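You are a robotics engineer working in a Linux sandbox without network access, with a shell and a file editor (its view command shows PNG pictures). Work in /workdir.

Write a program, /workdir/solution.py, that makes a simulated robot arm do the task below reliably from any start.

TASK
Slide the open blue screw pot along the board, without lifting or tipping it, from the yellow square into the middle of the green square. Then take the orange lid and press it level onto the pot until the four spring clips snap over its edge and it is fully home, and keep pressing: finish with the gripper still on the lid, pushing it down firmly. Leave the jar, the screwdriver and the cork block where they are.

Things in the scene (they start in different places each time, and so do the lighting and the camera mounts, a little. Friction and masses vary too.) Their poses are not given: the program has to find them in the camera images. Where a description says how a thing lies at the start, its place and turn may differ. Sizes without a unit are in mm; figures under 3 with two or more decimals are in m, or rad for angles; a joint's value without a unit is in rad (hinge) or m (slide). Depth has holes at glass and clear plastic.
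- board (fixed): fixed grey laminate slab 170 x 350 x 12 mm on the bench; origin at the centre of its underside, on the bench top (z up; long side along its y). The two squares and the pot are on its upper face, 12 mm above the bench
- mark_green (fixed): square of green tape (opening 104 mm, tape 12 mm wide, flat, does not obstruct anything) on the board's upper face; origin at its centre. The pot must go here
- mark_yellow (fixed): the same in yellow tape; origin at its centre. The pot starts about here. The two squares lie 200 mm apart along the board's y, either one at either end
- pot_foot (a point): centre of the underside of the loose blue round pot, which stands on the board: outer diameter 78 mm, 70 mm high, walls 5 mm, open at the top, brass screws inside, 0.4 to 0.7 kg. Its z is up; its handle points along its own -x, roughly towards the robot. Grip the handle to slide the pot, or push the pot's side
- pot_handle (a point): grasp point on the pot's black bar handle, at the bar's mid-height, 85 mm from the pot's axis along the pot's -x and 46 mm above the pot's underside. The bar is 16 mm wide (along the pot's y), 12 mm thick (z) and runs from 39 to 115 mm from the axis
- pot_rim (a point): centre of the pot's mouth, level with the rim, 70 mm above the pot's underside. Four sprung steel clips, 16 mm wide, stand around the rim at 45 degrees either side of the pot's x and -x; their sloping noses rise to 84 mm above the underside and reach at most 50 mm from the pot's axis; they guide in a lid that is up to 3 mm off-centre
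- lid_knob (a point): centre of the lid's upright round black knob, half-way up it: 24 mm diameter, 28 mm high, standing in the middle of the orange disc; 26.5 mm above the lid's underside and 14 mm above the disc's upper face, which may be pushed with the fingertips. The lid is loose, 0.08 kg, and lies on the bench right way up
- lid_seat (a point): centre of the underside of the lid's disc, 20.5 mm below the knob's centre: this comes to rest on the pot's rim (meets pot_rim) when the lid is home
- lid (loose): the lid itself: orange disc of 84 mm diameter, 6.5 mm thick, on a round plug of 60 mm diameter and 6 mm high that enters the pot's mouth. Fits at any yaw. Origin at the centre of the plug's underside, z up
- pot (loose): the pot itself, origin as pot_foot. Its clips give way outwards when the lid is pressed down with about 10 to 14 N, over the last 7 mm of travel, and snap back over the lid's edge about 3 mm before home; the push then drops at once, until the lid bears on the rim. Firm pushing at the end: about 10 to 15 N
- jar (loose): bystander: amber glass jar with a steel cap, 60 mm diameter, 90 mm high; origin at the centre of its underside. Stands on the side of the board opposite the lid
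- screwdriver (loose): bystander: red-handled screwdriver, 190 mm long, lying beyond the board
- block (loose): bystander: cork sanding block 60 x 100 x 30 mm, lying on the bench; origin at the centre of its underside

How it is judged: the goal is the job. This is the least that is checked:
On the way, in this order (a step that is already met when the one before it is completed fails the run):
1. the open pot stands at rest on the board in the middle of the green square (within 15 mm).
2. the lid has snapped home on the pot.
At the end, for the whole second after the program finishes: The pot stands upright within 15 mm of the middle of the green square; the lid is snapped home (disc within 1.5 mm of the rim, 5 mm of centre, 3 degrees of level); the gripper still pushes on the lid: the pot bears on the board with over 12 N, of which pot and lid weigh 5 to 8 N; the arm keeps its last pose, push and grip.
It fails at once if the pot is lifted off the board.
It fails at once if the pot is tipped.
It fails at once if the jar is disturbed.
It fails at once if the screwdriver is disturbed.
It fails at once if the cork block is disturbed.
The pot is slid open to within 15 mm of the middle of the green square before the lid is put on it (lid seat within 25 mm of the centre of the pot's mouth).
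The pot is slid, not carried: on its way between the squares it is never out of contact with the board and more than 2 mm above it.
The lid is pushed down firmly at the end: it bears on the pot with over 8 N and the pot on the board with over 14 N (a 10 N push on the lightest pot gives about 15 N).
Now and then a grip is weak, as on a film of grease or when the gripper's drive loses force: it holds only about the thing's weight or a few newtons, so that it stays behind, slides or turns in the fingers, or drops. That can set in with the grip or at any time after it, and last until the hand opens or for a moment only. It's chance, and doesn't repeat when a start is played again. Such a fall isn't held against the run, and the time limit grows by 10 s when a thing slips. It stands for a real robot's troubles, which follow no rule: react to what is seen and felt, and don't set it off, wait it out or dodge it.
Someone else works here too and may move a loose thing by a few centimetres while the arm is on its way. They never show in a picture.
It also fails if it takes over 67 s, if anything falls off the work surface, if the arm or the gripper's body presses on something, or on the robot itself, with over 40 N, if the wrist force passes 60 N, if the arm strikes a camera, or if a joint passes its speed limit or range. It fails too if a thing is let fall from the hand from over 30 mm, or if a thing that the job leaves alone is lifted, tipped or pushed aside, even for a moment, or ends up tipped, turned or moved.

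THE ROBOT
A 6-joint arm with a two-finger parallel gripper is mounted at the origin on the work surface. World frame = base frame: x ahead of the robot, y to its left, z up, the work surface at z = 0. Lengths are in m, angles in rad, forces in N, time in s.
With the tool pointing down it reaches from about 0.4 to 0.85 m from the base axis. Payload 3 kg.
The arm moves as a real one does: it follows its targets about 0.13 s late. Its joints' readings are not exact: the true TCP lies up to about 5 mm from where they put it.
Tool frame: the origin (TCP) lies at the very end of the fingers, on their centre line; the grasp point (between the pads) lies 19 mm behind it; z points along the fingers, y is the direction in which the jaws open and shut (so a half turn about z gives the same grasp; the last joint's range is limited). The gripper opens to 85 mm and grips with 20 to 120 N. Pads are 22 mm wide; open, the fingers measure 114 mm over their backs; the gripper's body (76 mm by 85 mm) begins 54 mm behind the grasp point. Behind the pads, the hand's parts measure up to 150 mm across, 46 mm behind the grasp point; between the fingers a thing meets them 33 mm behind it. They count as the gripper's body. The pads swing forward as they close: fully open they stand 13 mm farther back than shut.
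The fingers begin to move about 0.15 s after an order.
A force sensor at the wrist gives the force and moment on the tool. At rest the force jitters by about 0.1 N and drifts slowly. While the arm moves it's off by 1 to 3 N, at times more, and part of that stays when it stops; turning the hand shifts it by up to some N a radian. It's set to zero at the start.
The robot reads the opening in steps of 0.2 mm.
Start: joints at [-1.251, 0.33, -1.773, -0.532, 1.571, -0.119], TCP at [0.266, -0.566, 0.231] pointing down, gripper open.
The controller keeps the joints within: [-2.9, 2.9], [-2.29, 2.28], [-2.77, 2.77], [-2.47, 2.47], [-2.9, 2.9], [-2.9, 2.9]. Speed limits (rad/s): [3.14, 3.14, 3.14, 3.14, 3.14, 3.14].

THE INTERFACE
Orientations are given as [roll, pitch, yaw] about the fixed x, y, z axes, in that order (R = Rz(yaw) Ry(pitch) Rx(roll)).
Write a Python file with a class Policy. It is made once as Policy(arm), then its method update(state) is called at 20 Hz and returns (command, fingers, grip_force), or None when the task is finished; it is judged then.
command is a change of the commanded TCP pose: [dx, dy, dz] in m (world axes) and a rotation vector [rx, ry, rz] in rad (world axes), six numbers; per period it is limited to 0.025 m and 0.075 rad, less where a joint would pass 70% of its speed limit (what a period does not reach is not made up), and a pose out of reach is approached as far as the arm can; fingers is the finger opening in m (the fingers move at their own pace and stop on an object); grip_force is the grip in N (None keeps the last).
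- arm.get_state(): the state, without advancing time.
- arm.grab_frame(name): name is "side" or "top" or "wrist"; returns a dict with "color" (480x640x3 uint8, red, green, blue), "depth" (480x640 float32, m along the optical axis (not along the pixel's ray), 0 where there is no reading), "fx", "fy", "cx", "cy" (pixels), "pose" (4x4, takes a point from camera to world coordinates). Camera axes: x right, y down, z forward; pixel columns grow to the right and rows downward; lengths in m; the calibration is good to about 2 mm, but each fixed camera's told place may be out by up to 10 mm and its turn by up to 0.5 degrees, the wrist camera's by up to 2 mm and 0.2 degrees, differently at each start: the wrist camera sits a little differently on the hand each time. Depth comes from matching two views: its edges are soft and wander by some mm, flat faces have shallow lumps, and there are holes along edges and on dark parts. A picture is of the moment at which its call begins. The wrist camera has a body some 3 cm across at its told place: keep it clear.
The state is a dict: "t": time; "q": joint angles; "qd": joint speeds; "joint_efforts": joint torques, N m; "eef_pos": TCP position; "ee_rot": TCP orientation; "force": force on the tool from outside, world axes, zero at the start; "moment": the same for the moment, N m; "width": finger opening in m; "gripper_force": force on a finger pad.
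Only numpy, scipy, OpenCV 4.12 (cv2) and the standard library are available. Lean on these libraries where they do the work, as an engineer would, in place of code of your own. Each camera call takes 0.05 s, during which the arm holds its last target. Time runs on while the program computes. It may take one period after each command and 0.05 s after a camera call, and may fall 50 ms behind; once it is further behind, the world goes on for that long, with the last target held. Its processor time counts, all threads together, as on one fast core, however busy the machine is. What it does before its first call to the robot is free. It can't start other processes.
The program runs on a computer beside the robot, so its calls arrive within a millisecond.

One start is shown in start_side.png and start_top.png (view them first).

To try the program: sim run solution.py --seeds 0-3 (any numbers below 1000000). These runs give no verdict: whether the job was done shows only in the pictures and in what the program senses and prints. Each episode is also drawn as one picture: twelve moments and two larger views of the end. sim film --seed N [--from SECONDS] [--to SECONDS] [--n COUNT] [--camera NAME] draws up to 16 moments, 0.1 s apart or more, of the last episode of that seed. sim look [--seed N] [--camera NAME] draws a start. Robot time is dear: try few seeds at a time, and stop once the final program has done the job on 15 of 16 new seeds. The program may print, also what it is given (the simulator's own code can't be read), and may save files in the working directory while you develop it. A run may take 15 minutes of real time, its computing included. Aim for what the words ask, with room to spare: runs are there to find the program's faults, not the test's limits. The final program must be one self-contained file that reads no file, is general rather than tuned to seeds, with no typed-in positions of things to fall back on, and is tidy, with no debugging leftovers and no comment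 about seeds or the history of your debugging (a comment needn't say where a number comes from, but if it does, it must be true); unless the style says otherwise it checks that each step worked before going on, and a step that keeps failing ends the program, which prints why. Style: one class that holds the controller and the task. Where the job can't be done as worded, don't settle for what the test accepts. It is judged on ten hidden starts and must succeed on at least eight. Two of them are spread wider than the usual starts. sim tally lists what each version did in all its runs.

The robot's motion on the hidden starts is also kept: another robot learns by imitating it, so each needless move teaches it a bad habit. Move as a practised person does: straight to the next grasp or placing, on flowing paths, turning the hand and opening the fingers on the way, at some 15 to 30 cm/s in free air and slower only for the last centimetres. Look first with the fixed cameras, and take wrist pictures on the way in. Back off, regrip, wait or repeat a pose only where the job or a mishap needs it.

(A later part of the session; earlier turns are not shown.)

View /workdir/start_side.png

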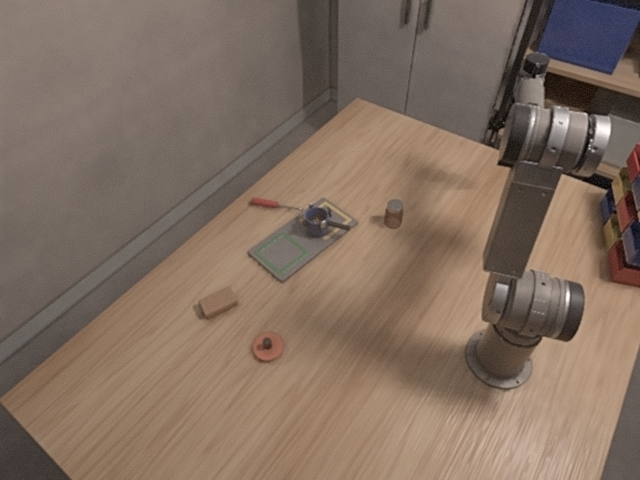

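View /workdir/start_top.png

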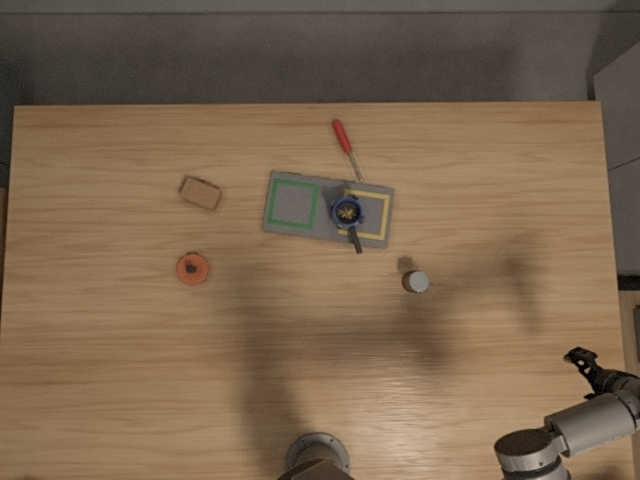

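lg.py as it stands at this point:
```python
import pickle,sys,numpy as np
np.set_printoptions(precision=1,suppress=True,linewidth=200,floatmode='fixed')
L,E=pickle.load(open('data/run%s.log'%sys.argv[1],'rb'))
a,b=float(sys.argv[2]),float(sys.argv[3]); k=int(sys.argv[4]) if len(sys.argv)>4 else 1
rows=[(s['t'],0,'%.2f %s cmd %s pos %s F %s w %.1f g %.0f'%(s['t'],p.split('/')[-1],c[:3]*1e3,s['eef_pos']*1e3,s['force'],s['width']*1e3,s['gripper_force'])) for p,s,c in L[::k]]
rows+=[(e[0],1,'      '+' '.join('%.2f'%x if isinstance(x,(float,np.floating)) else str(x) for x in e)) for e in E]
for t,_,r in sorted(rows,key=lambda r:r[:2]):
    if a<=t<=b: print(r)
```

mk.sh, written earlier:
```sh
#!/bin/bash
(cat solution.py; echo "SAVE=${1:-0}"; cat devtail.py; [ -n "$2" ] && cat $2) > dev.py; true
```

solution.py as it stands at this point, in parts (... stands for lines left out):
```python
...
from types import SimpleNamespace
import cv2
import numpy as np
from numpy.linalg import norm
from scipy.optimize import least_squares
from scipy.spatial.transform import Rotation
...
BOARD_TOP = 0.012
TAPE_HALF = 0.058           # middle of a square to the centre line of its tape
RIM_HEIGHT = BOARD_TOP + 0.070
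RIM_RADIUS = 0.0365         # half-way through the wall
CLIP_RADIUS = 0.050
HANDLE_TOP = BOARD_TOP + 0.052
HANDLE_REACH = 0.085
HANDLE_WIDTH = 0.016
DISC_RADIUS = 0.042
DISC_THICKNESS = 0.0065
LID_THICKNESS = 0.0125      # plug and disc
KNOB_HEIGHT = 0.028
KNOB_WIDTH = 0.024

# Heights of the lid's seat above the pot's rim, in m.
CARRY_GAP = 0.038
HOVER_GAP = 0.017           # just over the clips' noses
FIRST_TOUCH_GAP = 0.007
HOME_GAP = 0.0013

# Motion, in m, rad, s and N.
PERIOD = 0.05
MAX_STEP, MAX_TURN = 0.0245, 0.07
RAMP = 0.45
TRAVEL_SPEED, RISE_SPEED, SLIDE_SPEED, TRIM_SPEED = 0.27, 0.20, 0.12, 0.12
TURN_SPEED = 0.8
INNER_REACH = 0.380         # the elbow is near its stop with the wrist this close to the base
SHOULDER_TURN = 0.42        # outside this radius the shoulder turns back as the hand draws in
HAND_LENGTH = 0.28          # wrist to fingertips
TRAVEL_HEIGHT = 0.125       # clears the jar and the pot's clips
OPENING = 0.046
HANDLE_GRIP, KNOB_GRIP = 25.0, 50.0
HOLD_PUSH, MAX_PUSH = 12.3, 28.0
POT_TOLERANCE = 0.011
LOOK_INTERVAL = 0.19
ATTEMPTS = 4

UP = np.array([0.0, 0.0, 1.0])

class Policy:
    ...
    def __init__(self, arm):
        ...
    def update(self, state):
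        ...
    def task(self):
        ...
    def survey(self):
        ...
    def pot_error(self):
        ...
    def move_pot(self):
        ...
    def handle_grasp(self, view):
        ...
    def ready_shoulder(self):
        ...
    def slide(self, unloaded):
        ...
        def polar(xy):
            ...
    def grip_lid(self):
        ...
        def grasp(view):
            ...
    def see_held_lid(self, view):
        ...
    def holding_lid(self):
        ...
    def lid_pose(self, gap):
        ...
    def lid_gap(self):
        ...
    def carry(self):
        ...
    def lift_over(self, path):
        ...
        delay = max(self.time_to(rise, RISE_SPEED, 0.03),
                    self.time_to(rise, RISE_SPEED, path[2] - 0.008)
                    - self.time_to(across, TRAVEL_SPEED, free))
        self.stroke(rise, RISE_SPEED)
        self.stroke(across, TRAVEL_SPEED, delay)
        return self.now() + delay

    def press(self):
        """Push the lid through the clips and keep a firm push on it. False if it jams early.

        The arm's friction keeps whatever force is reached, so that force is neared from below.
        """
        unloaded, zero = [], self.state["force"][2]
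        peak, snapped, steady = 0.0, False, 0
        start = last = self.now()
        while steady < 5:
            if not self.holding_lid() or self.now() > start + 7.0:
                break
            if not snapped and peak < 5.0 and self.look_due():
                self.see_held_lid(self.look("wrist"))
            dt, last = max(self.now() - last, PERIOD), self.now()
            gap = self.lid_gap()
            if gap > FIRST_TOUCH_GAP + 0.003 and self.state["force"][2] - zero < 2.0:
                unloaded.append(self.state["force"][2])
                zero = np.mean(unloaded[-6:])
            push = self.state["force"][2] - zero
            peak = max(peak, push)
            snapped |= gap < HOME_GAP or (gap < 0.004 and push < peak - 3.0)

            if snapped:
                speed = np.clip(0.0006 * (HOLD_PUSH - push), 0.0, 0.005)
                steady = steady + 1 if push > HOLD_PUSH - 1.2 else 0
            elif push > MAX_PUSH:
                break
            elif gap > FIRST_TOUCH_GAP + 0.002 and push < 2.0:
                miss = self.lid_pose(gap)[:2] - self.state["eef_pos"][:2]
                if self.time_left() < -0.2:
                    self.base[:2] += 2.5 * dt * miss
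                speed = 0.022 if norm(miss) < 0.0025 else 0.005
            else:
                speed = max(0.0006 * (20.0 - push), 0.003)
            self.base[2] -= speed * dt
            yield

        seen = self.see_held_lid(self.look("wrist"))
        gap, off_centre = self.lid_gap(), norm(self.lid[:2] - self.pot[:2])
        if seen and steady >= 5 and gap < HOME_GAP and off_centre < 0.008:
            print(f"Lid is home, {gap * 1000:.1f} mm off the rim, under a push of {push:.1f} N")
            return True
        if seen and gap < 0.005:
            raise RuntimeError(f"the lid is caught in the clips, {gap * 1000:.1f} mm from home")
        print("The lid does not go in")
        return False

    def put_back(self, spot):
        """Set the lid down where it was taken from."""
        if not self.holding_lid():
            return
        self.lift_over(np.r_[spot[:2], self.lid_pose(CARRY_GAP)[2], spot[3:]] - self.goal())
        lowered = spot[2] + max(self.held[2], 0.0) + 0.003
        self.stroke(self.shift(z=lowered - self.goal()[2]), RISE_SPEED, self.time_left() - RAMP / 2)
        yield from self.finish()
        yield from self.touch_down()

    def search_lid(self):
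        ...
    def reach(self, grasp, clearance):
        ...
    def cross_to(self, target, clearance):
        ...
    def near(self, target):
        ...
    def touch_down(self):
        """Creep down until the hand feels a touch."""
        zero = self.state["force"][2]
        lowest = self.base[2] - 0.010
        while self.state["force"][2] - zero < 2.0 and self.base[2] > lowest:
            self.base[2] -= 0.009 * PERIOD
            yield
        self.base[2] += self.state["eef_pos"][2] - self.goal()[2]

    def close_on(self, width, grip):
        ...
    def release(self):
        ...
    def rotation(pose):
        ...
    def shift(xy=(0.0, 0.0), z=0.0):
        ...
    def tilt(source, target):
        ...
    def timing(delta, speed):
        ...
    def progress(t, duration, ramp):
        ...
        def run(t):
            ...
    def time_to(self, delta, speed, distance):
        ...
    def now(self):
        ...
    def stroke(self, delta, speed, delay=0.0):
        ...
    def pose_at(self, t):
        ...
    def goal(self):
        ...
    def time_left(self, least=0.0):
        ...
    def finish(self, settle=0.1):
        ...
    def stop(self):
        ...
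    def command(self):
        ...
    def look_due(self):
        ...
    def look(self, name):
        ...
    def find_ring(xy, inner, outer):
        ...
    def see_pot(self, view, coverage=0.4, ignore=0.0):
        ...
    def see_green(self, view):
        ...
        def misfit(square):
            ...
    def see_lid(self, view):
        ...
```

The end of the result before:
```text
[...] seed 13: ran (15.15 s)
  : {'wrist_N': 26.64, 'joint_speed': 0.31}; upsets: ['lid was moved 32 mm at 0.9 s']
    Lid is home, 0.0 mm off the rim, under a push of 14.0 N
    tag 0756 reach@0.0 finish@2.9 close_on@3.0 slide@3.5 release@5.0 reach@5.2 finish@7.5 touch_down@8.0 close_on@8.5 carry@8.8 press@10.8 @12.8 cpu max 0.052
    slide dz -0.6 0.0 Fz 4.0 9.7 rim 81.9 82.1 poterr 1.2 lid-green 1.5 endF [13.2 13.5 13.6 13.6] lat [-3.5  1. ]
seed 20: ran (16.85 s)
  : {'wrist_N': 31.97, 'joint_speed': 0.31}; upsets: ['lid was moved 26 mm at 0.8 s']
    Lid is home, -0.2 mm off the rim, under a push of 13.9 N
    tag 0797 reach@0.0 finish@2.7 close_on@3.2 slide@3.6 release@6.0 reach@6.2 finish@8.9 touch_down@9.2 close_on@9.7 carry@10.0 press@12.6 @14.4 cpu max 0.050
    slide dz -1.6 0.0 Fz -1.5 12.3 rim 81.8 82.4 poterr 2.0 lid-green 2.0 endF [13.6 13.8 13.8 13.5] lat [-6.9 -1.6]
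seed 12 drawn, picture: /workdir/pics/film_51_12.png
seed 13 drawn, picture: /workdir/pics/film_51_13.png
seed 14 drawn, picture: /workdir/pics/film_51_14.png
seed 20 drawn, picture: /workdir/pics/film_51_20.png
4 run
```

```bash
cd /workdir; python3 lg.py 5118 11.6 13.6 1 | cut -c1-110; python3 lg.py 0797 8.6 10.1 1| cut -c1-110;python3 lg.py 0756 7.4 8.9 1| cut -c1-110; python3 lg.py 2366 4.6 7.7 3| cut -c1-110; python3 lg.py 2366 14.2 15.9 1| cut -c1-110
```

```text
11.65 carry cmd [444.2  32.6 107.5] pos [447.0  37.8 120.8] F [ 0.3  0.1 -1.6] w 23.3 g 17
11.70 carry cmd [444.2  32.6 105.1] pos [447.0  36.0 119.7] F [0.5 0.1 0.3] w 23.3 g 17
11.75 carry cmd [444.2  32.6 104.1] pos [446.9  35.0 116.1] F [ 0.4 -0.6 -0.4] w 23.3 g 17
      11.75 lid [447.2  36.1 115.7] [ 0.3 -0.1] tool [ 0.5 -1.0  0.5] h 117.78
11.85 press cmd [444.2  32.6 103.9] pos [446.5  34.2 109.5] F [ 0.6  0.2 -1.3] w 23.3 g 17
11.90 press cmd [444.2  32.6 102.8] pos [446.2  34.0 107.3] F [ 0.4  0.3 -1.1] w 23.3 g 17
11.95 press cmd [444.2  32.6 102.3] pos [445.8  33.8 105.7] F [ 0.3  0.3 -0.6] w 23.3 g 17
      11.95 lid [446.6  35.2 105.2] [ 0.2 -0.0] tool [ 1.0 -1.3  0.5] h 107.26
12.05 press cmd [444.1  32.5 101.2] pos [445.3  33.3 103.2] F [ 0.3  0.6 -0.8] w 23.3 g 17
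12.10 press cmd [443.9  32.3 100.1] pos [445.1  32.9 102.4] F [ 0.1 -0.0 -0.7] w 23.3 g 17
12.15 press cmd [443.7  32.5  97.9] pos [444.9  32.7 101.5] F [ 0.2  0.2 -0.6] w 23.3 g 17
      12.15 lid [445.5  32.9 101.0] [ 0.4 -0.1] tool [ 0.6 -0.1  0.5] h 102.91
12.25 press cmd [443.7  32.6  96.8] pos [444.6  32.3  99.5] F [ 0.2  0.3 -0.8] w 23.3 g 17
12.30 press cmd [443.6  32.7  95.7] pos [444.3  32.3  98.4] F [ 0.8  0.3 -0.5] w 23.3 g 17
12.35 press cmd [443.6  32.9  93.5] pos [444.2  32.2  97.1] F [ 0.3  0.2 -0.7] w 23.3 g 17
      12.35 lid [444.9  32.7  96.6] [ 0.5 -0.1] tool [ 0.7 -0.3  0.5] h 98.54
12.45 press cmd [443.6  32.9  92.9] pos [444.0  32.3  94.9] F [ 0.4  0.0 -0.6] w 23.3 g 17
12.50 press cmd [443.6  32.9  92.3] pos [444.0  32.3  93.9] F [ 0.5 -1.2  1.2] w 23.3 g 18
12.55 press cmd [443.6  32.9  91.5] pos [444.3  32.2  93.1] F [0.3 0.0 5.6] w 23.3 g 21
      12.55 lid [445.2  34.1  92.6] [-0.0 -0.1] tool [ 1.3 -1.6  0.4] h 94.49
12.65 press cmd [443.6  32.9  91.2] pos [444.6  32.2  91.9] F [-0.4 -0.2  9.2] w 23.3 g 22
12.70 press cmd [443.6  32.9  90.9] pos [444.7  32.2  91.4] F [-0.4 -0.0 10.1] w 23.3 g 23
12.75 press cmd [443.6  32.9  90.7] pos [444.8  32.2  91.0] F [-0.4  0.0 10.8] w 23.3 g 23
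12.80 press cmd [443.6  32.9  90.4] pos [444.9  32.2  90.7] F [-0.6  0.3 11.4] w 23.5 g 20
12.85 press cmd [443.6  32.9  90.2] pos [444.9  32.2  90.4] F [ 0.6 -0.1  5.1] w 23.5 g 14
12.90 press cmd [443.6  32.9  90.2] pos [444.8  32.2  90.0] F [-0.5  1.7 11.7] w 22.5 g 50
12.95 press cmd [443.6  32.9  90.2] pos [444.9  32.2  89.8] F [-2.6  0.8 13.7] w 22.5 g 51
13.00 press cmd [443.6  32.9  90.2] pos [445.0  32.2  89.7] F [-3.6  0.7 14.9] w 22.5 g 51
13.05 press cmd [443.6  32.9  90.2] pos [445.0  32.2  89.7] F [-3.7  0.7 15.6] w 22.5 g 51
13.10 press cmd [443.6  32.9  90.2] pos [445.1  32.2  89.6] F [-3.7  0.9 15.7] w 22.5 g 51
13.15  cmd [443.6  32.9  90.2] pos [445.1  32.2  89.7] F [-3.6  1.0 15.7] w 22.5 g 51
      13.15 lid [446.4  32.9  89.1] [-3.3 -0.9] tool [ 1.4 -0.4  0.6] h 90.91
13.25  cmd [443.6  32.9  90.2] pos [445.1  32.2  89.6] F [-3.5  1.0 15.7] w 22.5 g 51
13.30  cmd [443.6  32.9  90.2] pos [445.1  32.2  89.7] F [-3.5  0.7 15.8] w 22.5 g 51
13.35  cmd [443.6  32.9  90.2] pos [445.1  32.2  89.7] F [-3.7  0.9 15.8] w 22.5 g 51
13.40  cmd [443.6  32.9  90.2] pos [445.1  32.2  89.6] F [-3.7  0.5 15.8] w 22.5 g 51
13.45  cmd [443.6  32.9  90.2] pos [445.1  32.2  89.6] F [-3.8  0.8 15.9] w 22.5 g 51
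13.50  cmd [443.6  32.9  90.2] pos [445.1  32.2  89.7] F [-3.7  0.7 15.7] w 22.5 g 51
13.55  cmd [443.6  32.9  90.2] pos [445.1  32.1  89.7] F [-3.7  0.9 15.9] w 22.5 g 51
13.60  cmd [443.6  32.9  90.2] pos [445.1  32.2  89.7] F [-3.7  0.7 15.8] w 22.5 g 51
8.65 reach cmd [ 354.6 -310.4   31.2] pos [ 355.5 -304.1   68.1] F [-2.4 -2.0  0.5] w 46.0 g 0
8.70 reach cmd [ 354.6 -310.4   24.6] pos [ 355.6 -305.0   59.2] F [-2.3 -2.4 -0.3] w 46.0 g 0
8.75 reach cmd [ 354.6 -310.4   16.7] pos [ 355.7 -305.6   49.0] F [-2.4 -2.8 -0.4] w 46.0 g 0
      8.75 lid [ 355.0 -309.9   11.5] [ 0.4 -0.4] tool [-0.2  4.5 37.5] h 12.40
8.85 reach cmd [ 354.6 -310.4   15.0] pos [ 354.8 -305.0   32.7] F [-3.1 -1.9  0.2] w 46.0 g 0
8.90 finish cmd [ 354.6 -310.4   14.4] pos [ 354.7 -304.8   27.2] F [-2.9 -2.0 -0.0] w 46.0 g 0
8.95 finish cmd [ 354.6 -310.4   14.3] pos [ 354.8 -305.0   22.7] F [-2.4 -2.0 -0.5] w 46.0 g 0
9.00 finish cmd [ 354.6 -310.4   14.3] pos [ 354.9 -305.0   19.5] F [-2.1 -1.9 -0.7] w 46.0 g 0
9.05 finish cmd [ 354.6 -310.4   14.3] pos [ 355.0 -305.8   17.6] F [-1.8 -1.9 -0.5] w 46.0 g 0
9.10 finish cmd [ 354.6 -310.4   14.3] pos [ 355.1 -306.8   16.7] F [-1.9 -2.0 -0.4] w 40.1 g 0
9.15 finish cmd [ 354.6 -310.4   14.3] pos [ 355.1 -307.6   16.1] F [-2.3 -2.0 -0.3] w 32.7 g 0
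9.20 touch_down cmd [ 354.6 -310.4   13.9] pos [ 355.0 -308.3   15.7] F [-1.7 -2.0  0.1] w 25.8 g 0
9.25 touch_down cmd [ 354.6 -310.4   13.4] pos [ 354.9 -308.9   15.5] F [-2.1 -1.9 -0.0] w 25.0 g 0
9.30 touch_down cmd [ 354.6 -310.4   13.0] pos [ 354.8 -309.3   15.2] F [-1.8 -1.4  0.1] w 25.0 g 0
9.35 touch_down cmd [ 354.6 -310.4   12.5] pos [ 354.7 -309.6   14.8] F [-2.0 -1.7  0.7] w 25.0 g 0
9.40 touch_down cmd [ 354.6 -310.4   12.1] pos [ 354.7 -309.9   14.4] F [-2.3 -1.4  0.7] w 25.0 g 0
9.45 touch_down cmd [ 354.6 -310.4   11.6] pos [ 354.7 -310.0   13.9] F [-2.2 -1.4  0.5] w 25.0 g 0
9.50 touch_down cmd [ 354.6 -310.4   11.2] pos [ 354.6 -310.2   13.4] F [-2.3 -1.5  0.3] w 25.0 g 0
9.55 touch_down cmd [ 354.6 -310.4   10.7] pos [ 354.6 -310.3   12.9] F [-1.7 -1.8  0.5] w 25.0 g 0
9.60 touch_down cmd [ 354.6 -310.4   10.3] pos [ 354.6 -310.4   12.4] F [-2.0 -1.6  0.3] w 25.0 g 0
9.65 touch_down cmd [ 354.6 -310.4    9.8] pos [ 354.6 -310.4   12.0] F [-2.3 -1.6  0.3] w 25.0 g 0
9.70 close_on cmd [ 354.6 -310.4   11.5] pos [ 354.6 -310.5   11.5] F [-2.7 -0.6  4.0] w 25.0 g 2
9.75 close_on cmd [ 354.6 -310.4   11.5] pos [ 354.9 -310.7   11.5] F [-4.0  0.6 10.3] w 25.0 g 5
9.80 close_on cmd [ 354.6 -310.4   11.5] pos [ 354.9 -310.8   11.5] F [-3.3  0.2  7.7] w 25.0 g 4
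9.85 close_on cmd [ 354.6 -310.4   11.5] pos [ 354.9 -310.8   11.5] F [-3.2  0.0  7.7] w 25.0 g 4
9.90 close_on cmd [ 354.6 -310.4   11.5] pos [ 355.1 -310.8   11.6] F [-5.1  1.7 31.0] w 22.7 g 50
9.95 close_on cmd [ 354.6 -310.4   11.5] pos [ 355.1 -310.9   11.7] F [-5.4  1.8 31.5] w 22.7 g 50
10.00 carry cmd [ 354.6 -310.4   11.6] pos [ 355.1 -310.9   11.6] F [-5.3  2.0 31.9] w 22.7 g 50
      10.00 lid [ 355.6 -310.0   11.8] [ 0.4 -0.3] tool [ 0.4 -0.9 -0.2] h 12.42
10.10 carry cmd [ 354.6 -310.4   12.3] pos [ 355.1 -310.9   11.6] F [-5.3  2.1 31.6] w 22.7 g 50
7.40 reach cmd [ 461.1 -401.0   16.5] pos [ 463.5 -404.1   50.2] F [ 0.4 -1.4  0.6] w 46.0 g 0
      7.40 lid [ 461.1 -402.6   11.0] [0.2 0.0] tool [-2.9 -0.5 39.1] h 12.50
7.50 reach cmd [ 461.1 -401.3   14.9] pos [ 463.0 -403.5   33.7] F [ 0.5 -1.1  0.3] w 46.0 g 0
7.55 finish cmd [ 461.1 -401.8   14.4] pos [ 462.7 -403.2   28.0] F [ 0.4 -1.1  0.5] w 46.0 g 0
7.60 finish cmd [ 461.1 -402.3   14.5] pos [ 462.4 -402.9   22.9] F [ 0.1 -1.5 -0.1] w 46.0 g 0
7.65 finish cmd [ 461.1 -402.5   14.5] pos [ 462.2 -402.7   19.5] F [ 0.4 -0.9 -0.2] w 46.0 g 0
7.70 finish cmd [ 461.1 -402.6   14.5] pos [ 462.0 -402.5   17.4] F [ 0.7 -1.1 -0.5] w 46.0 g 0
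7.75 finish cmd [ 461.1 -402.6   14.5] pos [ 461.8 -402.5   16.3] F [ 0.5 -1.1  0.1] w 40.1 g 0
7.80 finish cmd [ 461.1 -402.6   14.5] pos [ 461.5 -402.8   15.8] F [ 0.4 -1.0 -0.0] w 32.7 g 0
7.85 finish cmd [ 461.1 -402.6   14.5] pos [ 461.4 -402.9   15.5] F [ 0.3 -1.0 -0.0] w 25.8 g 0
7.90 finish cmd [ 461.1 -402.6   14.5] pos [ 461.3 -403.0   15.5] F [ 0.6 -0.7  0.3] w 25.0 g 0
7.95 touch_down cmd [ 461.1 -402.6   14.1] pos [ 461.3 -403.0   15.4] F [ 0.7 -0.6  0.2] w 25.0 g 0
8.00 touch_down cmd [ 461.1 -402.6   13.6] pos [ 461.3 -403.0   15.4] F [ 0.5 -0.8  0.3] w 25.0 g 0
8.05 touch_down cmd [ 461.1 -402.6   13.2] pos [ 461.4 -403.1   15.3] F [ 0.3 -0.8  0.7] w 25.0 g 0
8.10 touch_down cmd [ 461.1 -402.6   12.7] pos [ 461.3 -403.0   15.0] F [ 0.3 -1.1  0.3] w 25.0 g 0
8.15 touch_down cmd [ 461.1 -402.6   12.3] pos [ 461.3 -403.0   14.5] F [ 0.4 -0.7  0.2] w 25.0 g 0
8.20 touch_down cmd [ 461.1 -402.6   11.8] pos [ 461.2 -403.0   14.1] F [ 0.2 -1.3 -0.1] w 25.0 g 0
8.25 touch_down cmd [ 461.1 -402.6   11.4] pos [ 461.2 -402.9   13.6] F [ 0.3 -1.1 -0.2] w 25.0 g 0
8.30 touch_down cmd [ 461.1 -402.6   10.9] pos [ 461.2 -402.9   13.1] F [ 0.3 -0.5  0.0] w 25.0 g 0
8.35 touch_down cmd [ 461.1 -402.6   10.5] pos [ 461.1 -402.8   12.6] F [ 0.2 -0.9 -0.0] w 25.0 g 0
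8.40 touch_down cmd [ 461.1 -402.6   10.0] pos [ 461.1 -402.8   12.1] F [ 0.3 -0.8 -0.0] w 25.0 g 0
8.45 touch_down cmd [ 461.1 -402.6    9.6] pos [ 461.0 -402.7   11.6] F [ 0.5 -1.0  0.2] w 25.0 g 0
8.50 close_on cmd [ 461.1 -402.6   11.2] pos [ 461.0 -402.7   11.2] F [-1.4  0.9  8.1] w 25.0 g 4
8.55 close_on cmd [ 461.1 -402.6   11.2] pos [ 461.2 -402.9   11.2] F [-1.6  1.5 11.0] w 25.0 g 6
8.60 close_on cmd [ 461.1 -402.6   11.2] pos [ 461.2 -402.9   11.2] F [-1.1  0.7  8.5] w 25.0 g 4
8.65 close_on cmd [ 461.1 -402.6   11.2] pos [ 461.2 -402.9   11.2] F [-1.0  0.9  8.5] w 25.0 g 4
8.70 close_on cmd [ 461.1 -402.6   11.2] pos [ 461.3 -403.0   11.3] F [-2.8  0.8 25.9] w 22.7 g 51
8.75 close_on cmd [ 461.1 -402.6   11.2] pos [ 461.3 -403.0   11.3] F [-2.7  1.3 26.5] w 22.7 g 50
8.80 carry cmd [ 461.1 -402.6   11.3] pos [ 461.3 -403.0   11.3] F [-3.0  1.3 26.3] w 22.7 g 50
      8.80 lid [ 461.6 -403.1   11.1] [0.1 0.1] tool [0.3 0.0 0.2] h 12.37
8.90 carry cmd [ 461.1 -402.6   11.9] pos [ 461.3 -403.0   11.3] F [-2.6  1.2 26.5] w 22.7 g 50
4.60 close_on cmd [412.6 190.4  46.9] pos [412.8 190.2  47.5] F [ 0.8 -0.9  1.2] w 15.3 g 28
      4.65 pot [495.5 167.2  81.3] -16.83 [ 471.9  -45.7 1437.7] rim 81.79
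4.80 slide cmd [412.8 188.8  46.7] pos [412.8 190.2  47.6] F [ 0.7 -0.7 -0.8] w 15.3 g 28
      4.85 pot [495.5 167.2  81.4] -16.88 [ 471.9  -45.7 1437.7] rim 81.71
5.00 slide cmd [414.8 173.9  46.8] pos [411.8 189.6  47.0] F [0.4 3.2 8.9] w 15.3 g 29
      5.05 pot [493.9 165.1  81.4] -16.55 [ 471.9  -45.7 1437.7] rim 82.14
5.20 slide cmd [416.9 148.9  46.9] pos [412.2 175.9  46.2] F [-0.6  3.5  9.8] w 15.3 g 30
      5.25 pot [495.3 147.2  81.4] -16.49 [ 471.9  -45.7 1437.9] rim 82.25
5.40 slide cmd [417.5 123.8  46.9] pos [414.2 152.2  46.3] F [-0.1  3.3  9.8] w 15.3 g 30
      5.45 pot [497.1 122.8  81.3] -16.54 [ 471.9  -45.7 1437.9] rim 82.32
5.60 slide cmd [416.6  99.0  46.9] pos [415.0 127.6  46.3] F [0.1 2.3 9.3] w 15.3 g 30
      5.65 pot [497.5  98.3  81.4] -16.47 [ 471.9  -45.7 1437.8] rim 82.24
5.80 slide cmd [414.3  74.7  46.9] pos [414.4 103.3  46.3] F [ 0.5  2.9 10.3] w 15.3 g 30
      5.85 pot [496.4  74.0  81.4] -16.62 [ 471.9  -45.7 1437.7] rim 82.32
6.00 slide cmd [410.6  50.9  46.9] pos [412.4  79.4  46.2] F [0.6 2.5 9.8] w 15.3 g 30
      6.05 pot [494.0  50.2  81.3] -16.52 [ 471.9  -45.7 1437.6] rim 82.46
6.20 slide cmd [405.6  27.8  46.9] pos [408.9  55.6  46.2] F [ 0.2  2.9 10.5] w 15.3 g 30
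      6.25 pot [490.1  26.6  81.4] -16.56 [ 471.9  -45.7 1437.4] rim 82.27
6.40 slide cmd [399.3   5.4  46.9] pos [404.1  32.6  46.2] F [1.3 2.2 8.8] w 15.3 g 29
      6.45 pot [484.9   3.8  81.4] -16.50 [ 471.9  -45.7 1437.3] rim 82.35
6.60 slide cmd [392.4 -14.4  46.9] pos [398.1  10.2  46.1] F [1.3 2.6 9.2] w 15.3 g 29
      6.65 pot [478.6 -18.2  81.4] -16.49 [ 471.9  -45.7 1437.2] rim 82.35
6.80 slide cmd [389.3 -22.4  46.9] pos [391.8  -8.7  46.2] F [1.2 2.2 9.4] w 15.3 g 29
      6.85 pot [473.0 -34.5  81.4] -16.56 [ 471.9  -45.7 1437.1] rim 82.35
7.00 slide cmd [389.2 -22.7  46.9] pos [388.9 -16.5  46.3] F [1.1 1.6 8.5] w 15.3 g 29
      7.05 pot [471.1 -39.6  81.5] -16.75 [ 471.9  -45.7 1437.1] rim 82.31
7.20 slide cmd [389.6 -25.6  46.9] pos [388.6 -17.7  46.3] F [0.3 2.1 9.3] w 15.3 g 29
      7.25 pot [470.9 -40.9  81.4] -16.74 [ 471.9  -45.7 1437.1] rim 82.41
7.40 slide cmd [390.1 -27.6  46.9] pos [388.5 -20.0  46.3] F [0.4 2.1 9.4] w 15.3 g 29
      7.45 pot [470.7 -43.3  81.4] -16.63 [ 471.9  -45.7 1437.1] rim 82.40
7.60 release cmd [390.1 -27.6  46.9] pos [388.4 -21.7  46.3] F [0.3 1.7 9.2] w 15.3 g 29
      7.70 pot [472.3 -44.5  81.4] -16.08 [ 471.9  -45.7 1437.1] rim 81.71
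14.20 press cmd [471.9 -44.9  97.4] pos [472.5 -45.5 100.7] F [ 0.6 -0.3 -0.6] w 22.5 g 49
14.25 press cmd [471.8 -45.0  95.2] pos [472.4 -45.4  99.4] F [ 0.5 -0.6 -0.8] w 22.5 g 49
      14.25 lid [472.7 -43.8 100.1] [ 0.6 -0.4] tool [-0.1 -1.6 -0.7] h 100.58
14.35 press cmd [471.9 -45.0  94.1] pos [472.2 -45.2  97.0] F [ 0.2 -0.6 -0.5] w 22.5 g 49
14.40 press cmd [471.9 -45.0  93.5] pos [472.2 -45.2  96.0] F [ 0.0 -0.6 -0.5] w 22.5 g 49
14.45 press cmd [471.9 -45.0  92.4] pos [472.2 -45.2  94.7] F [-0.5  1.0  0.8] w 22.5 g 50
      14.45 lid [473.2 -43.6  95.4] [ 0.5 -0.3] tool [ 0.6 -1.8 -0.7] h 95.84
14.55 press cmd [471.9 -45.0  91.9] pos [472.2 -45.2  93.0] F [-1.1 -0.2  3.9] w 22.5 g 50
14.60 press cmd [471.9 -45.0  91.5] pos [472.4 -45.3  92.5] F [-0.9 -0.2  6.6] w 22.5 g 51
14.65 press cmd [471.9 -45.0  91.2] pos [472.6 -45.3  92.1] F [-1.0  0.1  8.0] w 22.5 g 51
14.70 press cmd [471.9 -45.0  90.9] pos [472.7 -45.3  91.6] F [-1.2  0.1  9.0] w 22.5 g 51
14.75 press cmd [471.9 -45.0  90.6] pos [472.8 -45.4  91.2] F [-1.3  0.0 10.0] w 22.5 g 52
14.80 press cmd [471.9 -45.0  90.4] pos [472.9 -45.4  90.9] F [-1.6  0.1 11.2] w 22.5 g 52
14.85 press cmd [471.9 -45.0  90.1] pos [473.0 -45.4  90.7] F [-1.7 -0.1 11.9] w 22.5 g 52
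14.90 press cmd [471.9 -45.0  89.9] pos [473.0 -45.4  90.4] F [-1.9 -0.1 12.3] w 22.5 g 52
14.95 press cmd [471.9 -45.0  89.7] pos [472.9 -45.4  89.9] F [ 0.1 -0.7  3.4] w 22.5 g 51
15.00 press cmd [471.9 -45.0  89.4] pos [472.3 -45.2  89.1] F [ 0.5 -0.9  1.3] w 22.5 g 51
15.05 press cmd [471.9 -45.0  89.2] pos [472.0 -45.2  88.6] F [ 0.2 -0.5  1.5] w 22.5 g 51
15.10 press cmd [471.9 -45.0  88.9] pos [472.1 -45.2  88.4] F [-0.0 -0.5  1.8] w 22.5 g 51
15.15 press cmd [471.9 -45.0  88.7] pos [472.1 -45.2  88.2] F [ 0.1 -0.6  1.9] w 22.5 g 51
15.20 press cmd [471.9 -45.0  88.4] pos [472.1 -45.2  87.9] F [ 0.2 -0.5  2.0] w 22.5 g 51
15.25 press cmd [471.9 -45.0  88.2] pos [472.0 -45.2  87.5] F [-0.8 -0.9 -4.4] w 22.5 g 50
15.30 press cmd [471.9 -45.0  87.9] pos [471.9 -45.1  87.2] F [-0.8  0.0  2.6] w 22.5 g 52
15.35 press cmd [471.9 -45.0  87.7] pos [472.1 -45.2  87.2] F [-1.5 -0.2  5.6] w 22.5 g 53
15.40 press cmd [471.9 -45.0  87.6] pos [472.3 -45.2  87.2] F [-1.9  0.2  8.5] w 22.5 g 54
15.45 press cmd [471.9 -45.0  87.6] pos [472.5 -45.3  87.2] F [-2.5  0.2 11.4] w 22.5 g 54
15.50 press cmd [471.9 -45.0  87.6] pos [472.6 -45.3  87.2] F [-2.8  0.6 13.1] w 22.5 g 55
15.55 press cmd [471.9 -45.0  87.6] pos [472.7 -45.4  87.1] F [-2.9  0.4 14.5] w 22.5 g 55
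15.60 press cmd [471.9 -45.0  87.6] pos [472.8 -45.4  87.1] F [-3.0  0.4 14.6] w 22.5 g 55
15.65 press cmd [471.9 -45.0  87.6] pos [472.8 -45.4  87.1] F [-2.8  0.5 15.0] w 22.5 g 55
15.70  cmd [471.9 -45.0  87.6] pos [472.8 -45.4  87.2] F [-3.0  0.3 15.0] w 22.5 g 55
      15.70 lid [472.8 -44.6  87.8] [ 0.4 -0.1] tool [-0.2 -0.7 -0.7] h 88.20
15.80  cmd [471.9 -45.0  87.6] pos [472.8 -45.4  87.1] F [-3.2  0.5 15.3] w 22.5 g 55
15.85  cmd [471.9 -45.0  87.6] pos [472.8 -45.4  87.1] F [-3.2  0.5 15.0] w 22.5 g 55
15.90  cmd [471.9 -45.0  87.6] pos [472.8 -45.4  87.2] F [-3.4  0.6 15.4] w 22.5 g 56
```

```bash
cd /workdir; python3 lg.py 5118 8.9 11.6 2 | cut -c1-110
```

```text
8.90 finish cmd [607.2 308.7  13.8] pos [606.3 308.6  13.4] F [ 0.2 -0.1 -0.0] w 40.1 g 0
9.00 touch_down cmd [607.2 308.7  13.3] pos [606.7 308.7  12.6] F [ 0.9 -2.1  0.6] w 25.8 g 1
9.10 touch_down cmd [607.2 308.7  12.4] pos [607.0 308.8  12.2] F [0.1 0.2 0.0] w 25.0 g 0
9.20 touch_down cmd [607.2 308.7  11.5] pos [607.0 308.9  11.4] F [ 0.4  0.3 -0.0] w 25.0 g 0
9.30 close_on cmd [607.2 308.7  11.1] pos [607.6 309.1  11.1] F [-1.7 -0.7  8.6] w 25.0 g 4
9.40 close_on cmd [607.2 308.7  11.1] pos [608.1 309.3  11.1] F [-2.5 -0.9 12.3] w 25.0 g 6
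9.50 close_on cmd [607.2 308.7  11.1] pos [608.5 309.3  11.3] F [-1.3 -0.3 10.5] w 22.5 g 51
      9.55 lid [609.0 310.1  10.7] [ 0.2 -0.1] tool [ 0.6 -0.6  0.6] h 12.43
9.65 carry cmd [607.2 308.7  11.9] pos [608.5 309.3  11.3] F [-1.5 -0.5 10.6] w 22.5 g 51
9.75 carry cmd [607.2 308.7  22.0] pos [608.5 309.3  11.3] F [0.9 0.4 9.6] w 22.5 g 53
      9.75 lid [609.0 309.9  10.7] [ 0.2 -0.1] tool [ 0.7 -0.5  0.7] h 12.42
9.90 carry cmd [607.2 308.7  36.9] pos [608.4 309.3  12.0] F [ 0.2  0.3 -2.5] w 23.5 g 15
      9.95 lid [608.8 310.2  15.1] [ 0.4 -0.3] tool [ 0.6 -0.8  0.7] h 16.80
10.05 carry cmd [606.1 306.9  66.1] pos [609.6 309.7  29.1] F [ 0.4 -0.1 -2.3] w 23.5 g 15
10.15 carry cmd [597.4 292.1  95.7] pos [609.1 309.6  47.6] F [ 1.0  0.1 -1.0] w 23.5 g 15
      10.15 lid [609.6 309.9  46.9] [ 0.3 -0.1] tool [ 0.6 -0.2  0.7] h 48.82
10.30 carry cmd [586.1 273.0 111.7] pos [603.9 306.6  76.0] F [ 0.9  2.3 -2.5] w 23.5 g 15
      10.35 lid [600.1 301.6  86.2] [ 0.3 -0.2] tool [ 0.5 -0.7  0.6] h 88.23
10.45 carry cmd [565.7 238.5 123.8] pos [591.8 286.2 104.8] F [ 0.9  1.0 -0.3] w 23.3 g 17
10.55 carry cmd [546.4 205.8 125.1] pos [578.1 264.9 114.4] F [1.1 1.3 0.9] w 23.3 g 17
      10.55 lid [578.4 265.4 113.8] [ 0.6 -0.0] tool [ 0.4 -0.3  0.6] h 115.90
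10.70 carry cmd [531.4 180.4 125.1] pos [558.3 231.4 121.5] F [ 1.2  1.3 -0.3] w 23.3 g 17
      10.75 lid [551.5 218.3 121.4] [ 0.7 -0.1] tool [ 0.7 -0.0  0.7] h 123.55
10.85 carry cmd [510.9 145.5 125.1] pos [537.5 195.0 122.6] F [ 1.4  1.3 -0.9] w 23.3 g 17
10.95 carry cmd [491.5 112.8 125.1] pos [523.7 171.3 122.6] F [ 0.5  0.8 -0.4] w 23.3 g 17
      10.95 pot [444.7  33.4  80.0] 12.26 [445.6  32.8 129.6] rim 81.19
      10.95 lid [524.4 172.7 122.1] [ 0.9 -0.1] tool [ 1.0 -1.2  0.6] h 124.18
11.10 carry cmd [476.5  87.4 125.1] pos [504.3 137.6 122.8] F [1.5 0.8 0.1] w 23.3 g 17
      11.15 pot [444.7  33.4  80.0] 12.26 [445.6  32.8 129.6] rim 81.66
      11.15 lid [497.0 125.4 122.2] [ 0.7 -0.1] tool [ 0.4 -0.9  0.6] h 124.35
11.25 carry cmd [457.4  54.9 125.1] pos [483.5 101.3 122.8] F [ 1.0  0.5 -0.9] w 23.3 g 17
11.35 carry cmd [446.4  36.3 124.9] pos [470.2  78.2 122.9] F [ 1.0 -0.6  0.2] w 23.3 g 17
      11.35 pot [444.7  33.4  80.0] 12.26 [445.6  32.8 129.6] rim 81.87
      11.35 lid [470.7  79.3 122.4] [ 0.6 -0.1] tool [ 0.7 -1.0  0.5] h 124.54
11.50 carry cmd [444.4  32.8 120.6] pos [454.8  51.7 122.9] F [-0.4 -0.2 -0.8] w 23.3 g 17
      11.55 lid [451.3  45.9 122.1] [ 0.9 -0.2] tool [ 0.3 -0.5  0.4] h 124.21
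```

```bash
cd /workdir; python3 - <<'E'
s=open('solution.py').read()
def rep(a,b):
    global s
    assert s.count(a)==1,a
    s=s.replace(a,b)
a=s.index("    def press("); b=s.index("    def put_back(")
s=s[:a]+'''    def press(self):
        """Push the lid through the clips and keep a firm push on it. False if it jams early.

        Home is told by height, as the force also drops when only some of the clips snap.
        The arm's friction keeps whatever force is reached, so that force is neared slowly.
        """
        zero = self.state["force"][2]
        unloaded, steady = [], 0
        start = last = self.now()
        while steady < 5 and self.holding_lid() and self.now() < start + 8.0:
            if self.look_due() and self.lid_gap() > HOME_GAP:
                self.see_held_lid(self.look("wrist"))
            dt, last = max(self.now() - last, PERIOD), self.now()
            gap, push = self.lid_gap(), self.state["force"][2] - zero
            if gap < HOME_GAP:
                firm = HOLD_PUSH - 1.0 < push < HOLD_PUSH + 3.5
                steady = steady + 1 if firm else 0
                speed = 0.0 if firm else np.clip(0.0006 * (HOLD_PUSH - push), -0.002, 0.003)
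            elif push > MAX_PUSH:
                break
            elif gap > FIRST_TOUCH_GAP + 0.002 and push < 2.0:
                unloaded.append(self.state["force"][2])
                zero = np.median(unloaded[-7:])
                miss = self.lid_pose(gap)[:2] - self.state["eef_pos"][:2]
                if self.time_left() < -0.2:
                    self.base[:2] += 2.5 * dt * miss
                speed = 0.022 if norm(miss) < 0.0025 else 0.005
            else:
                speed = 0.009 if gap > 0.005 else 0.005
            self.base[2] -= speed * dt
            yield

        seen = self.see_held_lid(self.look("wrist"))
        gap, off_centre = self.lid_gap(), norm(self.lid[:2] - self.pot[:2])
        if seen and steady >= 5 and gap < HOME_GAP and off_centre < 0.008:
            print(f"The lid is home, under a push of {push:.1f} N")
            return True
        if gap < 0.005 and self.holding_lid():      # pulling it off could lift the pot
            raise RuntimeError(f"the lid is in the clips but not seen home: {gap * 1000:.1f} mm "
                               f"above the rim under {push:.1f} N")
        print("The lid does not go in")
        return False

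'''+s[b:]
rep("        unloaded, steady = [], 0\n","        unloaded, steady, push = [], 0, 0.0\n")
rep("HOLD_PUSH, MAX_PUSH = 12.3","HOLD_PUSH, MAX_PUSH = 12.0")
rep("HOME_GAP = 0.0013","HOME_GAP = 0.0010")
rep("KNOB_GRIP = 25.0, 50.0","KNOB_GRIP = 25.0, 40.0")
rep('''        self.base[2] += self.state["eef_pos"][2] - self.goal()[2]''','''        self.base[2] += self.state["eef_pos"][2] + 0.001 - self.goal()[2]''')
open('solution.py','w').write(s)
E
./mk.sh 0; sim run dev.py --seeds 14,20,23-36 | grep -v -e printed: -e drawn | sed 's/peaks (.*limit)//'
```

```text
seed 14: ran (16.0 s)
  : {'wrist_N': 14.06, 'joint_speed': 0.4}
    The lid is home, under a push of 14.1 N
    tag 5118 reach@0.0 finish@2.6 close_on@3.1 slide@3.6 release@5.8 reach@6.0 finish@8.7 touch_down@9.0 close_on@9.2 carry@9.6 press@11.8 @13.6 cpu max 0.057
    slide dz -0.4 0.0 Fz -1.3 8.9 rim 81.9 82.1 poterr 1.0 lid-green 0.9 endF [13.4 13.7 13.6 13.8] lat [-3.1  0.6]
seed 20: ran (16.95 s)
  : {'wrist_N': 26.67, 'joint_speed': 0.31}; upsets: ['lid was moved 26 mm at 0.8 s']
    The lid is home, under a push of 12.8 N
    tag 0797 reach@0.0 finish@2.7 close_on@3.2 slide@3.6 release@6.0 reach@6.2 finish@8.9 touch_down@9.2 close_on@9.7 carry@10.0 press@12.6 @14.6 cpu max 0.056
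    slide dz -1.6 0.0 Fz -1.5 12.3 rim 81.8 82.4 poterr 2.0 lid-green 2.8 endF [12.3 12.6 12.3 12.3] lat [-6.4 -1.4]
seed 23: ran (18.4 s)
  : {'wrist_N': 14.98, 'joint_speed': 0.26}; upsets: ['lid was moved 27 mm at 9.1 s']
    The lid is home, under a push of 12.9 N
    tag 8112 reach@0.0 finish@3.9 close_on@4.5 slide@4.9 release@7.7 reach@7.8 finish@10.4 touch_down@10.8 close_on@11.4 carry@11.8 press@14.1 @16.0 cpu max 0.056
    slide dz -0.8 0.0 Fz -0.6 10.7 rim 81.9 82.2 poterr 1.8 lid-green 1.4 endF [12.1 12.2 12.3 12.2] lat [-7.  3.]
seed 24: ran (20.75 s)
  : {'wrist_N': 30.29, 'joint_speed': 0.39}; upsets: ['lid was moved 35 mm at 1.0 s']
    The lid slipped out of the fingers
    The lid is home, under a push of 13.8 N
    tag 0692 reach@0.0 finish@3.8 close_on@4.2 slide@4.7 release@6.9 reach@7.2 finish@9.8 touch_down@10.0 close_on@10.3 carry@10.7 stop@11.2 release@11.4 reach@11.7 finish@12.8 touch_down@13.0 close_on@13.4 carry@13.7 press@16.2 @18.4 cpu max 0.052
    slide dz -1.4 0.0 Fz -1.2 13.4 rim 81.7 82.3 poterr 1.6 lid-green 2.6 endF [13.1 13.  13.  13.3] lat [-3.6  0.1]
seed 25: ran (14.95 s)
  : {'wrist_N': 18.8, 'joint_speed': 0.26}
    The lid is home, under a push of 12.2 N
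    tag 5358 reach@0.0 finish@3.0 close_on@3.1 slide@3.6 release@5.6 reach@5.8 finish@7.7 touch_down@8.0 close_on@8.4 carry@8.7 press@10.5 @12.6 cpu max 0.078
    slide dz -0.8 0.0 Fz 1.6 8.3 rim 81.8 82.2 poterr 1.4 lid-green 1.4 endF [12.3 12.1 12.1 12.2] lat [-3.1  1.6]
seed 26: ran (16.1 s)
  : {'wrist_N': 29.92, 'joint_speed': 0.35}
    Giving up: the lid is in the clips but not seen home: 1.5 mm above the rim under 28.2 N
    tag 6668 reach@0.0 finish@3.0 close_on@3.5 slide@4.0 release@6.3 reach@6.5 finish@9.1 touch_down@9.3 close_on@9.9 carry@10.2 press@12.1 @13.7 cpu max 0.048
    slide dz -1.1 0.0 Fz -0.9 15.1 rim 81.7 82.1 poterr 1.2 lid-green 1.7 endF [27.3 19.6 19.6 19.5] lat [1.6 2. ]
seed 27: ran (18.3 s)
  : {'wrist_N': 15.92, 'joint_speed': 0.32}; upsets: ['lid was moved 32 mm at 4.9 s']
    The lid slipped out of the fingers
    The lid is home, under a push of 13.2 N
    tag 4683 reach@0.0 finish@3.2 close_on@3.4 slide@3.9 release@5.3 reach@5.5 finish@7.9 touch_down@8.2 close_on@8.6 carry@8.9 stop@9.5 release@9.7 reach@9.9 finish@11.0 touch_down@11.5 close_on@11.8 carry@12.1 press@14.0 @15.9 cpu max 0.053
    slide dz -0.5 0.0 Fz 3.2 6.9 rim 81.8 82.1 poterr 1.2 lid-green 1.8 endF [12.9 12.7 12.9 12.8] lat [-5.   3.3]
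seed 28: ran (18.25 s)
  : {'wrist_N': 16.85, 'joint_speed': 0.35}
    The lid is home, under a push of 13.1 N
    tag 5837 reach@0.0 finish@4.0 close_on@4.6 slide@5.0 release@7.5 reach@7.8 finish@10.4 touch_down@10.7 close_on@11.1 carry@11.3 press@13.8 @15.8 cpu max 0.055
    slide dz -1.0 0.0 Fz -0.2 11.4 rim 81.8 82.3 poterr 2.8 lid-green 2.6 endF [12.9 12.9 13.1 13. ] lat [-3.4  0.8]
seed 29: ran (16.4 s)
  : {'wrist_N': 20.89, 'joint_speed': 0.3}
    The lid is home, under a push of 12.7 N
    tag 6478 reach@0.0 finish@3.5 close_on@4.0 slide@4.4 release@7.1 reach@7.3 finish@9.2 touch_down@9.5 close_on@10.1 carry@10.4 press@12.1 @14.0 cpu max 0.055
    slide dz -1.9 0.0 Fz -1.9 10.1 rim 82.1 82.8 poterr 2.4 lid-green 2.6 endF [12.2 12.2 12.2 12.1] lat [-7.7  1.9]
seed 30: ran (15.35 s)
  : {'wrist_N': 28.23, 'joint_speed': 0.28}
    The lid is home, under a push of 12.7 N
    tag 4421 reach@0.0 finish@3.4 close_on@3.5 slide@4.0 release@6.2 reach@6.5 finish@8.2 touch_down@8.4 close_on@8.9 carry@9.2 press@11.0 @12.9 cpu max 0.051
    slide dz -1.0 0.0 Fz 1.9 10.7 rim 81.6 81.9 poterr 2.4 lid-green 2.2 endF [12.3 12.1 12.  12.3] lat [-3.8 -1.4]
seed 31: ran (17.05 s)
  : {'wrist_N': 20.57, 'joint_speed': 0.23}; upsets: ['lid was moved 18 mm at 7.7 s']
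    The lid is home, under a push of 12.5 N
    tag 8304 reach@0.0 finish@3.4 close_on@3.5 slide@4.0 release@6.5 reach@6.7 finish@8.8 touch_down@9.2 close_on@9.8 carry@10.1 press@12.5 @14.7 cpu max 0.050
    slide dz -1.3 0.0 Fz 1.6 10.9 rim 81.8 82.3 poterr 1.1 lid-green 1.3 endF [11.8 11.6 11.7 11.8] lat [-4.9  1.6]
seed 32: ran (17.3 s)
  : {'wrist_N': 17.98, 'joint_speed': 0.33}
    The lid is home, under a push of 13.1 N
    tag 9090 reach@0.0 finish@2.8 close_on@2.9 slide@3.4 release@5.7 reach@5.8 finish@8.8 touch_down@9.1 close_on@9.7 carry@10.0 press@12.8 @14.9 cpu max 0.049
    slide dz -0.3 0.0 Fz 4.3 7.6 rim 81.7 81.9 poterr 1.0 lid-green 1.0 endF [12.6 12.7 12.5 12.7] lat [-3.2  0.6]
seed 33: ran (17.0 s)
  : {'wrist_N': 24.77, 'joint_speed': 0.23}; upsets: ['lid was moved 18 mm at 1.7 s']
    The lid is home, under a push of 12.4 N
    tag 7923 reach@0.0 finish@3.9 close_on@4.3 slide@4.8 release@7.2 reach@7.5 finish@9.4 touch_down@9.8 close_on@10.3 carry@10.6 press@12.6 @14.6 cpu max 0.047
    slide dz -1.0 0.0 Fz -1.1 10.3 rim 81.8 82.4 poterr 1.3 lid-green 1.4 endF [11.8 11.8 11.8 11.8] lat [-4.2 -0.3]
seed 34: ran (17.2 s)
  : {'wrist_N': 23.11, 'joint_speed': 0.28}
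    The lid is home, under a push of 12.8 N
    tag 8492 reach@0.0 finish@3.6 close_on@3.8 slide@4.2 release@6.0 reach@6.2 finish@9.1 touch_down@9.3 close_on@9.8 carry@10.1 press@12.8 @14.8 cpu max 0.055
    slide dz -0.7 0.0 Fz 1.2 9.6 rim 81.9 82.1 poterr 2.3 lid-green 2.5 endF [12.4 12.4 12.5 12.4] lat [-3.  -1.1]
seed 35: ran (14.8 s)
  : {'wrist_N': 14.05, 'joint_speed': 0.41}; upsets: ['lid was moved 22 mm at 4.9 s']
    The lid is home, under a push of 13.9 N
    tag 5246 reach@0.0 finish@2.8 close_on@3.3 slide@3.8 release@5.3 reach@5.5 finish@7.8 touch_down@8.2 close_on@8.2 carry@8.5 press@10.5 @12.4 cpu max 0.050
    slide dz -1.2 0.0 Fz -0.9 9.1 rim 81.9 82.6 poterr 1.1 lid-green 1.0 endF [13.  13.4 13.3 13.4] lat [-2.8  1.1]
seed 36: ran (15.85 s)
  : {'wrist_N': 19.57, 'joint_speed': 0.33}
    The lid is home, under a push of 12.9 N
    tag 2490 reach@0.0 finish@3.1 close_on@3.2 slide@3.7 release@5.0 reach@5.2 finish@8.0 touch_down@8.3 close_on@8.7 carry@9.0 press@11.4 @13.4 cpu max 0.045
    slide dz -0.6 0.0 Fz -1.5 3.6 rim 81.8 81.9 poterr 1.2 lid-green 1.6 endF [12.4 12.6 12.4 12.6] lat [-2.8  1.6]
16 run
```

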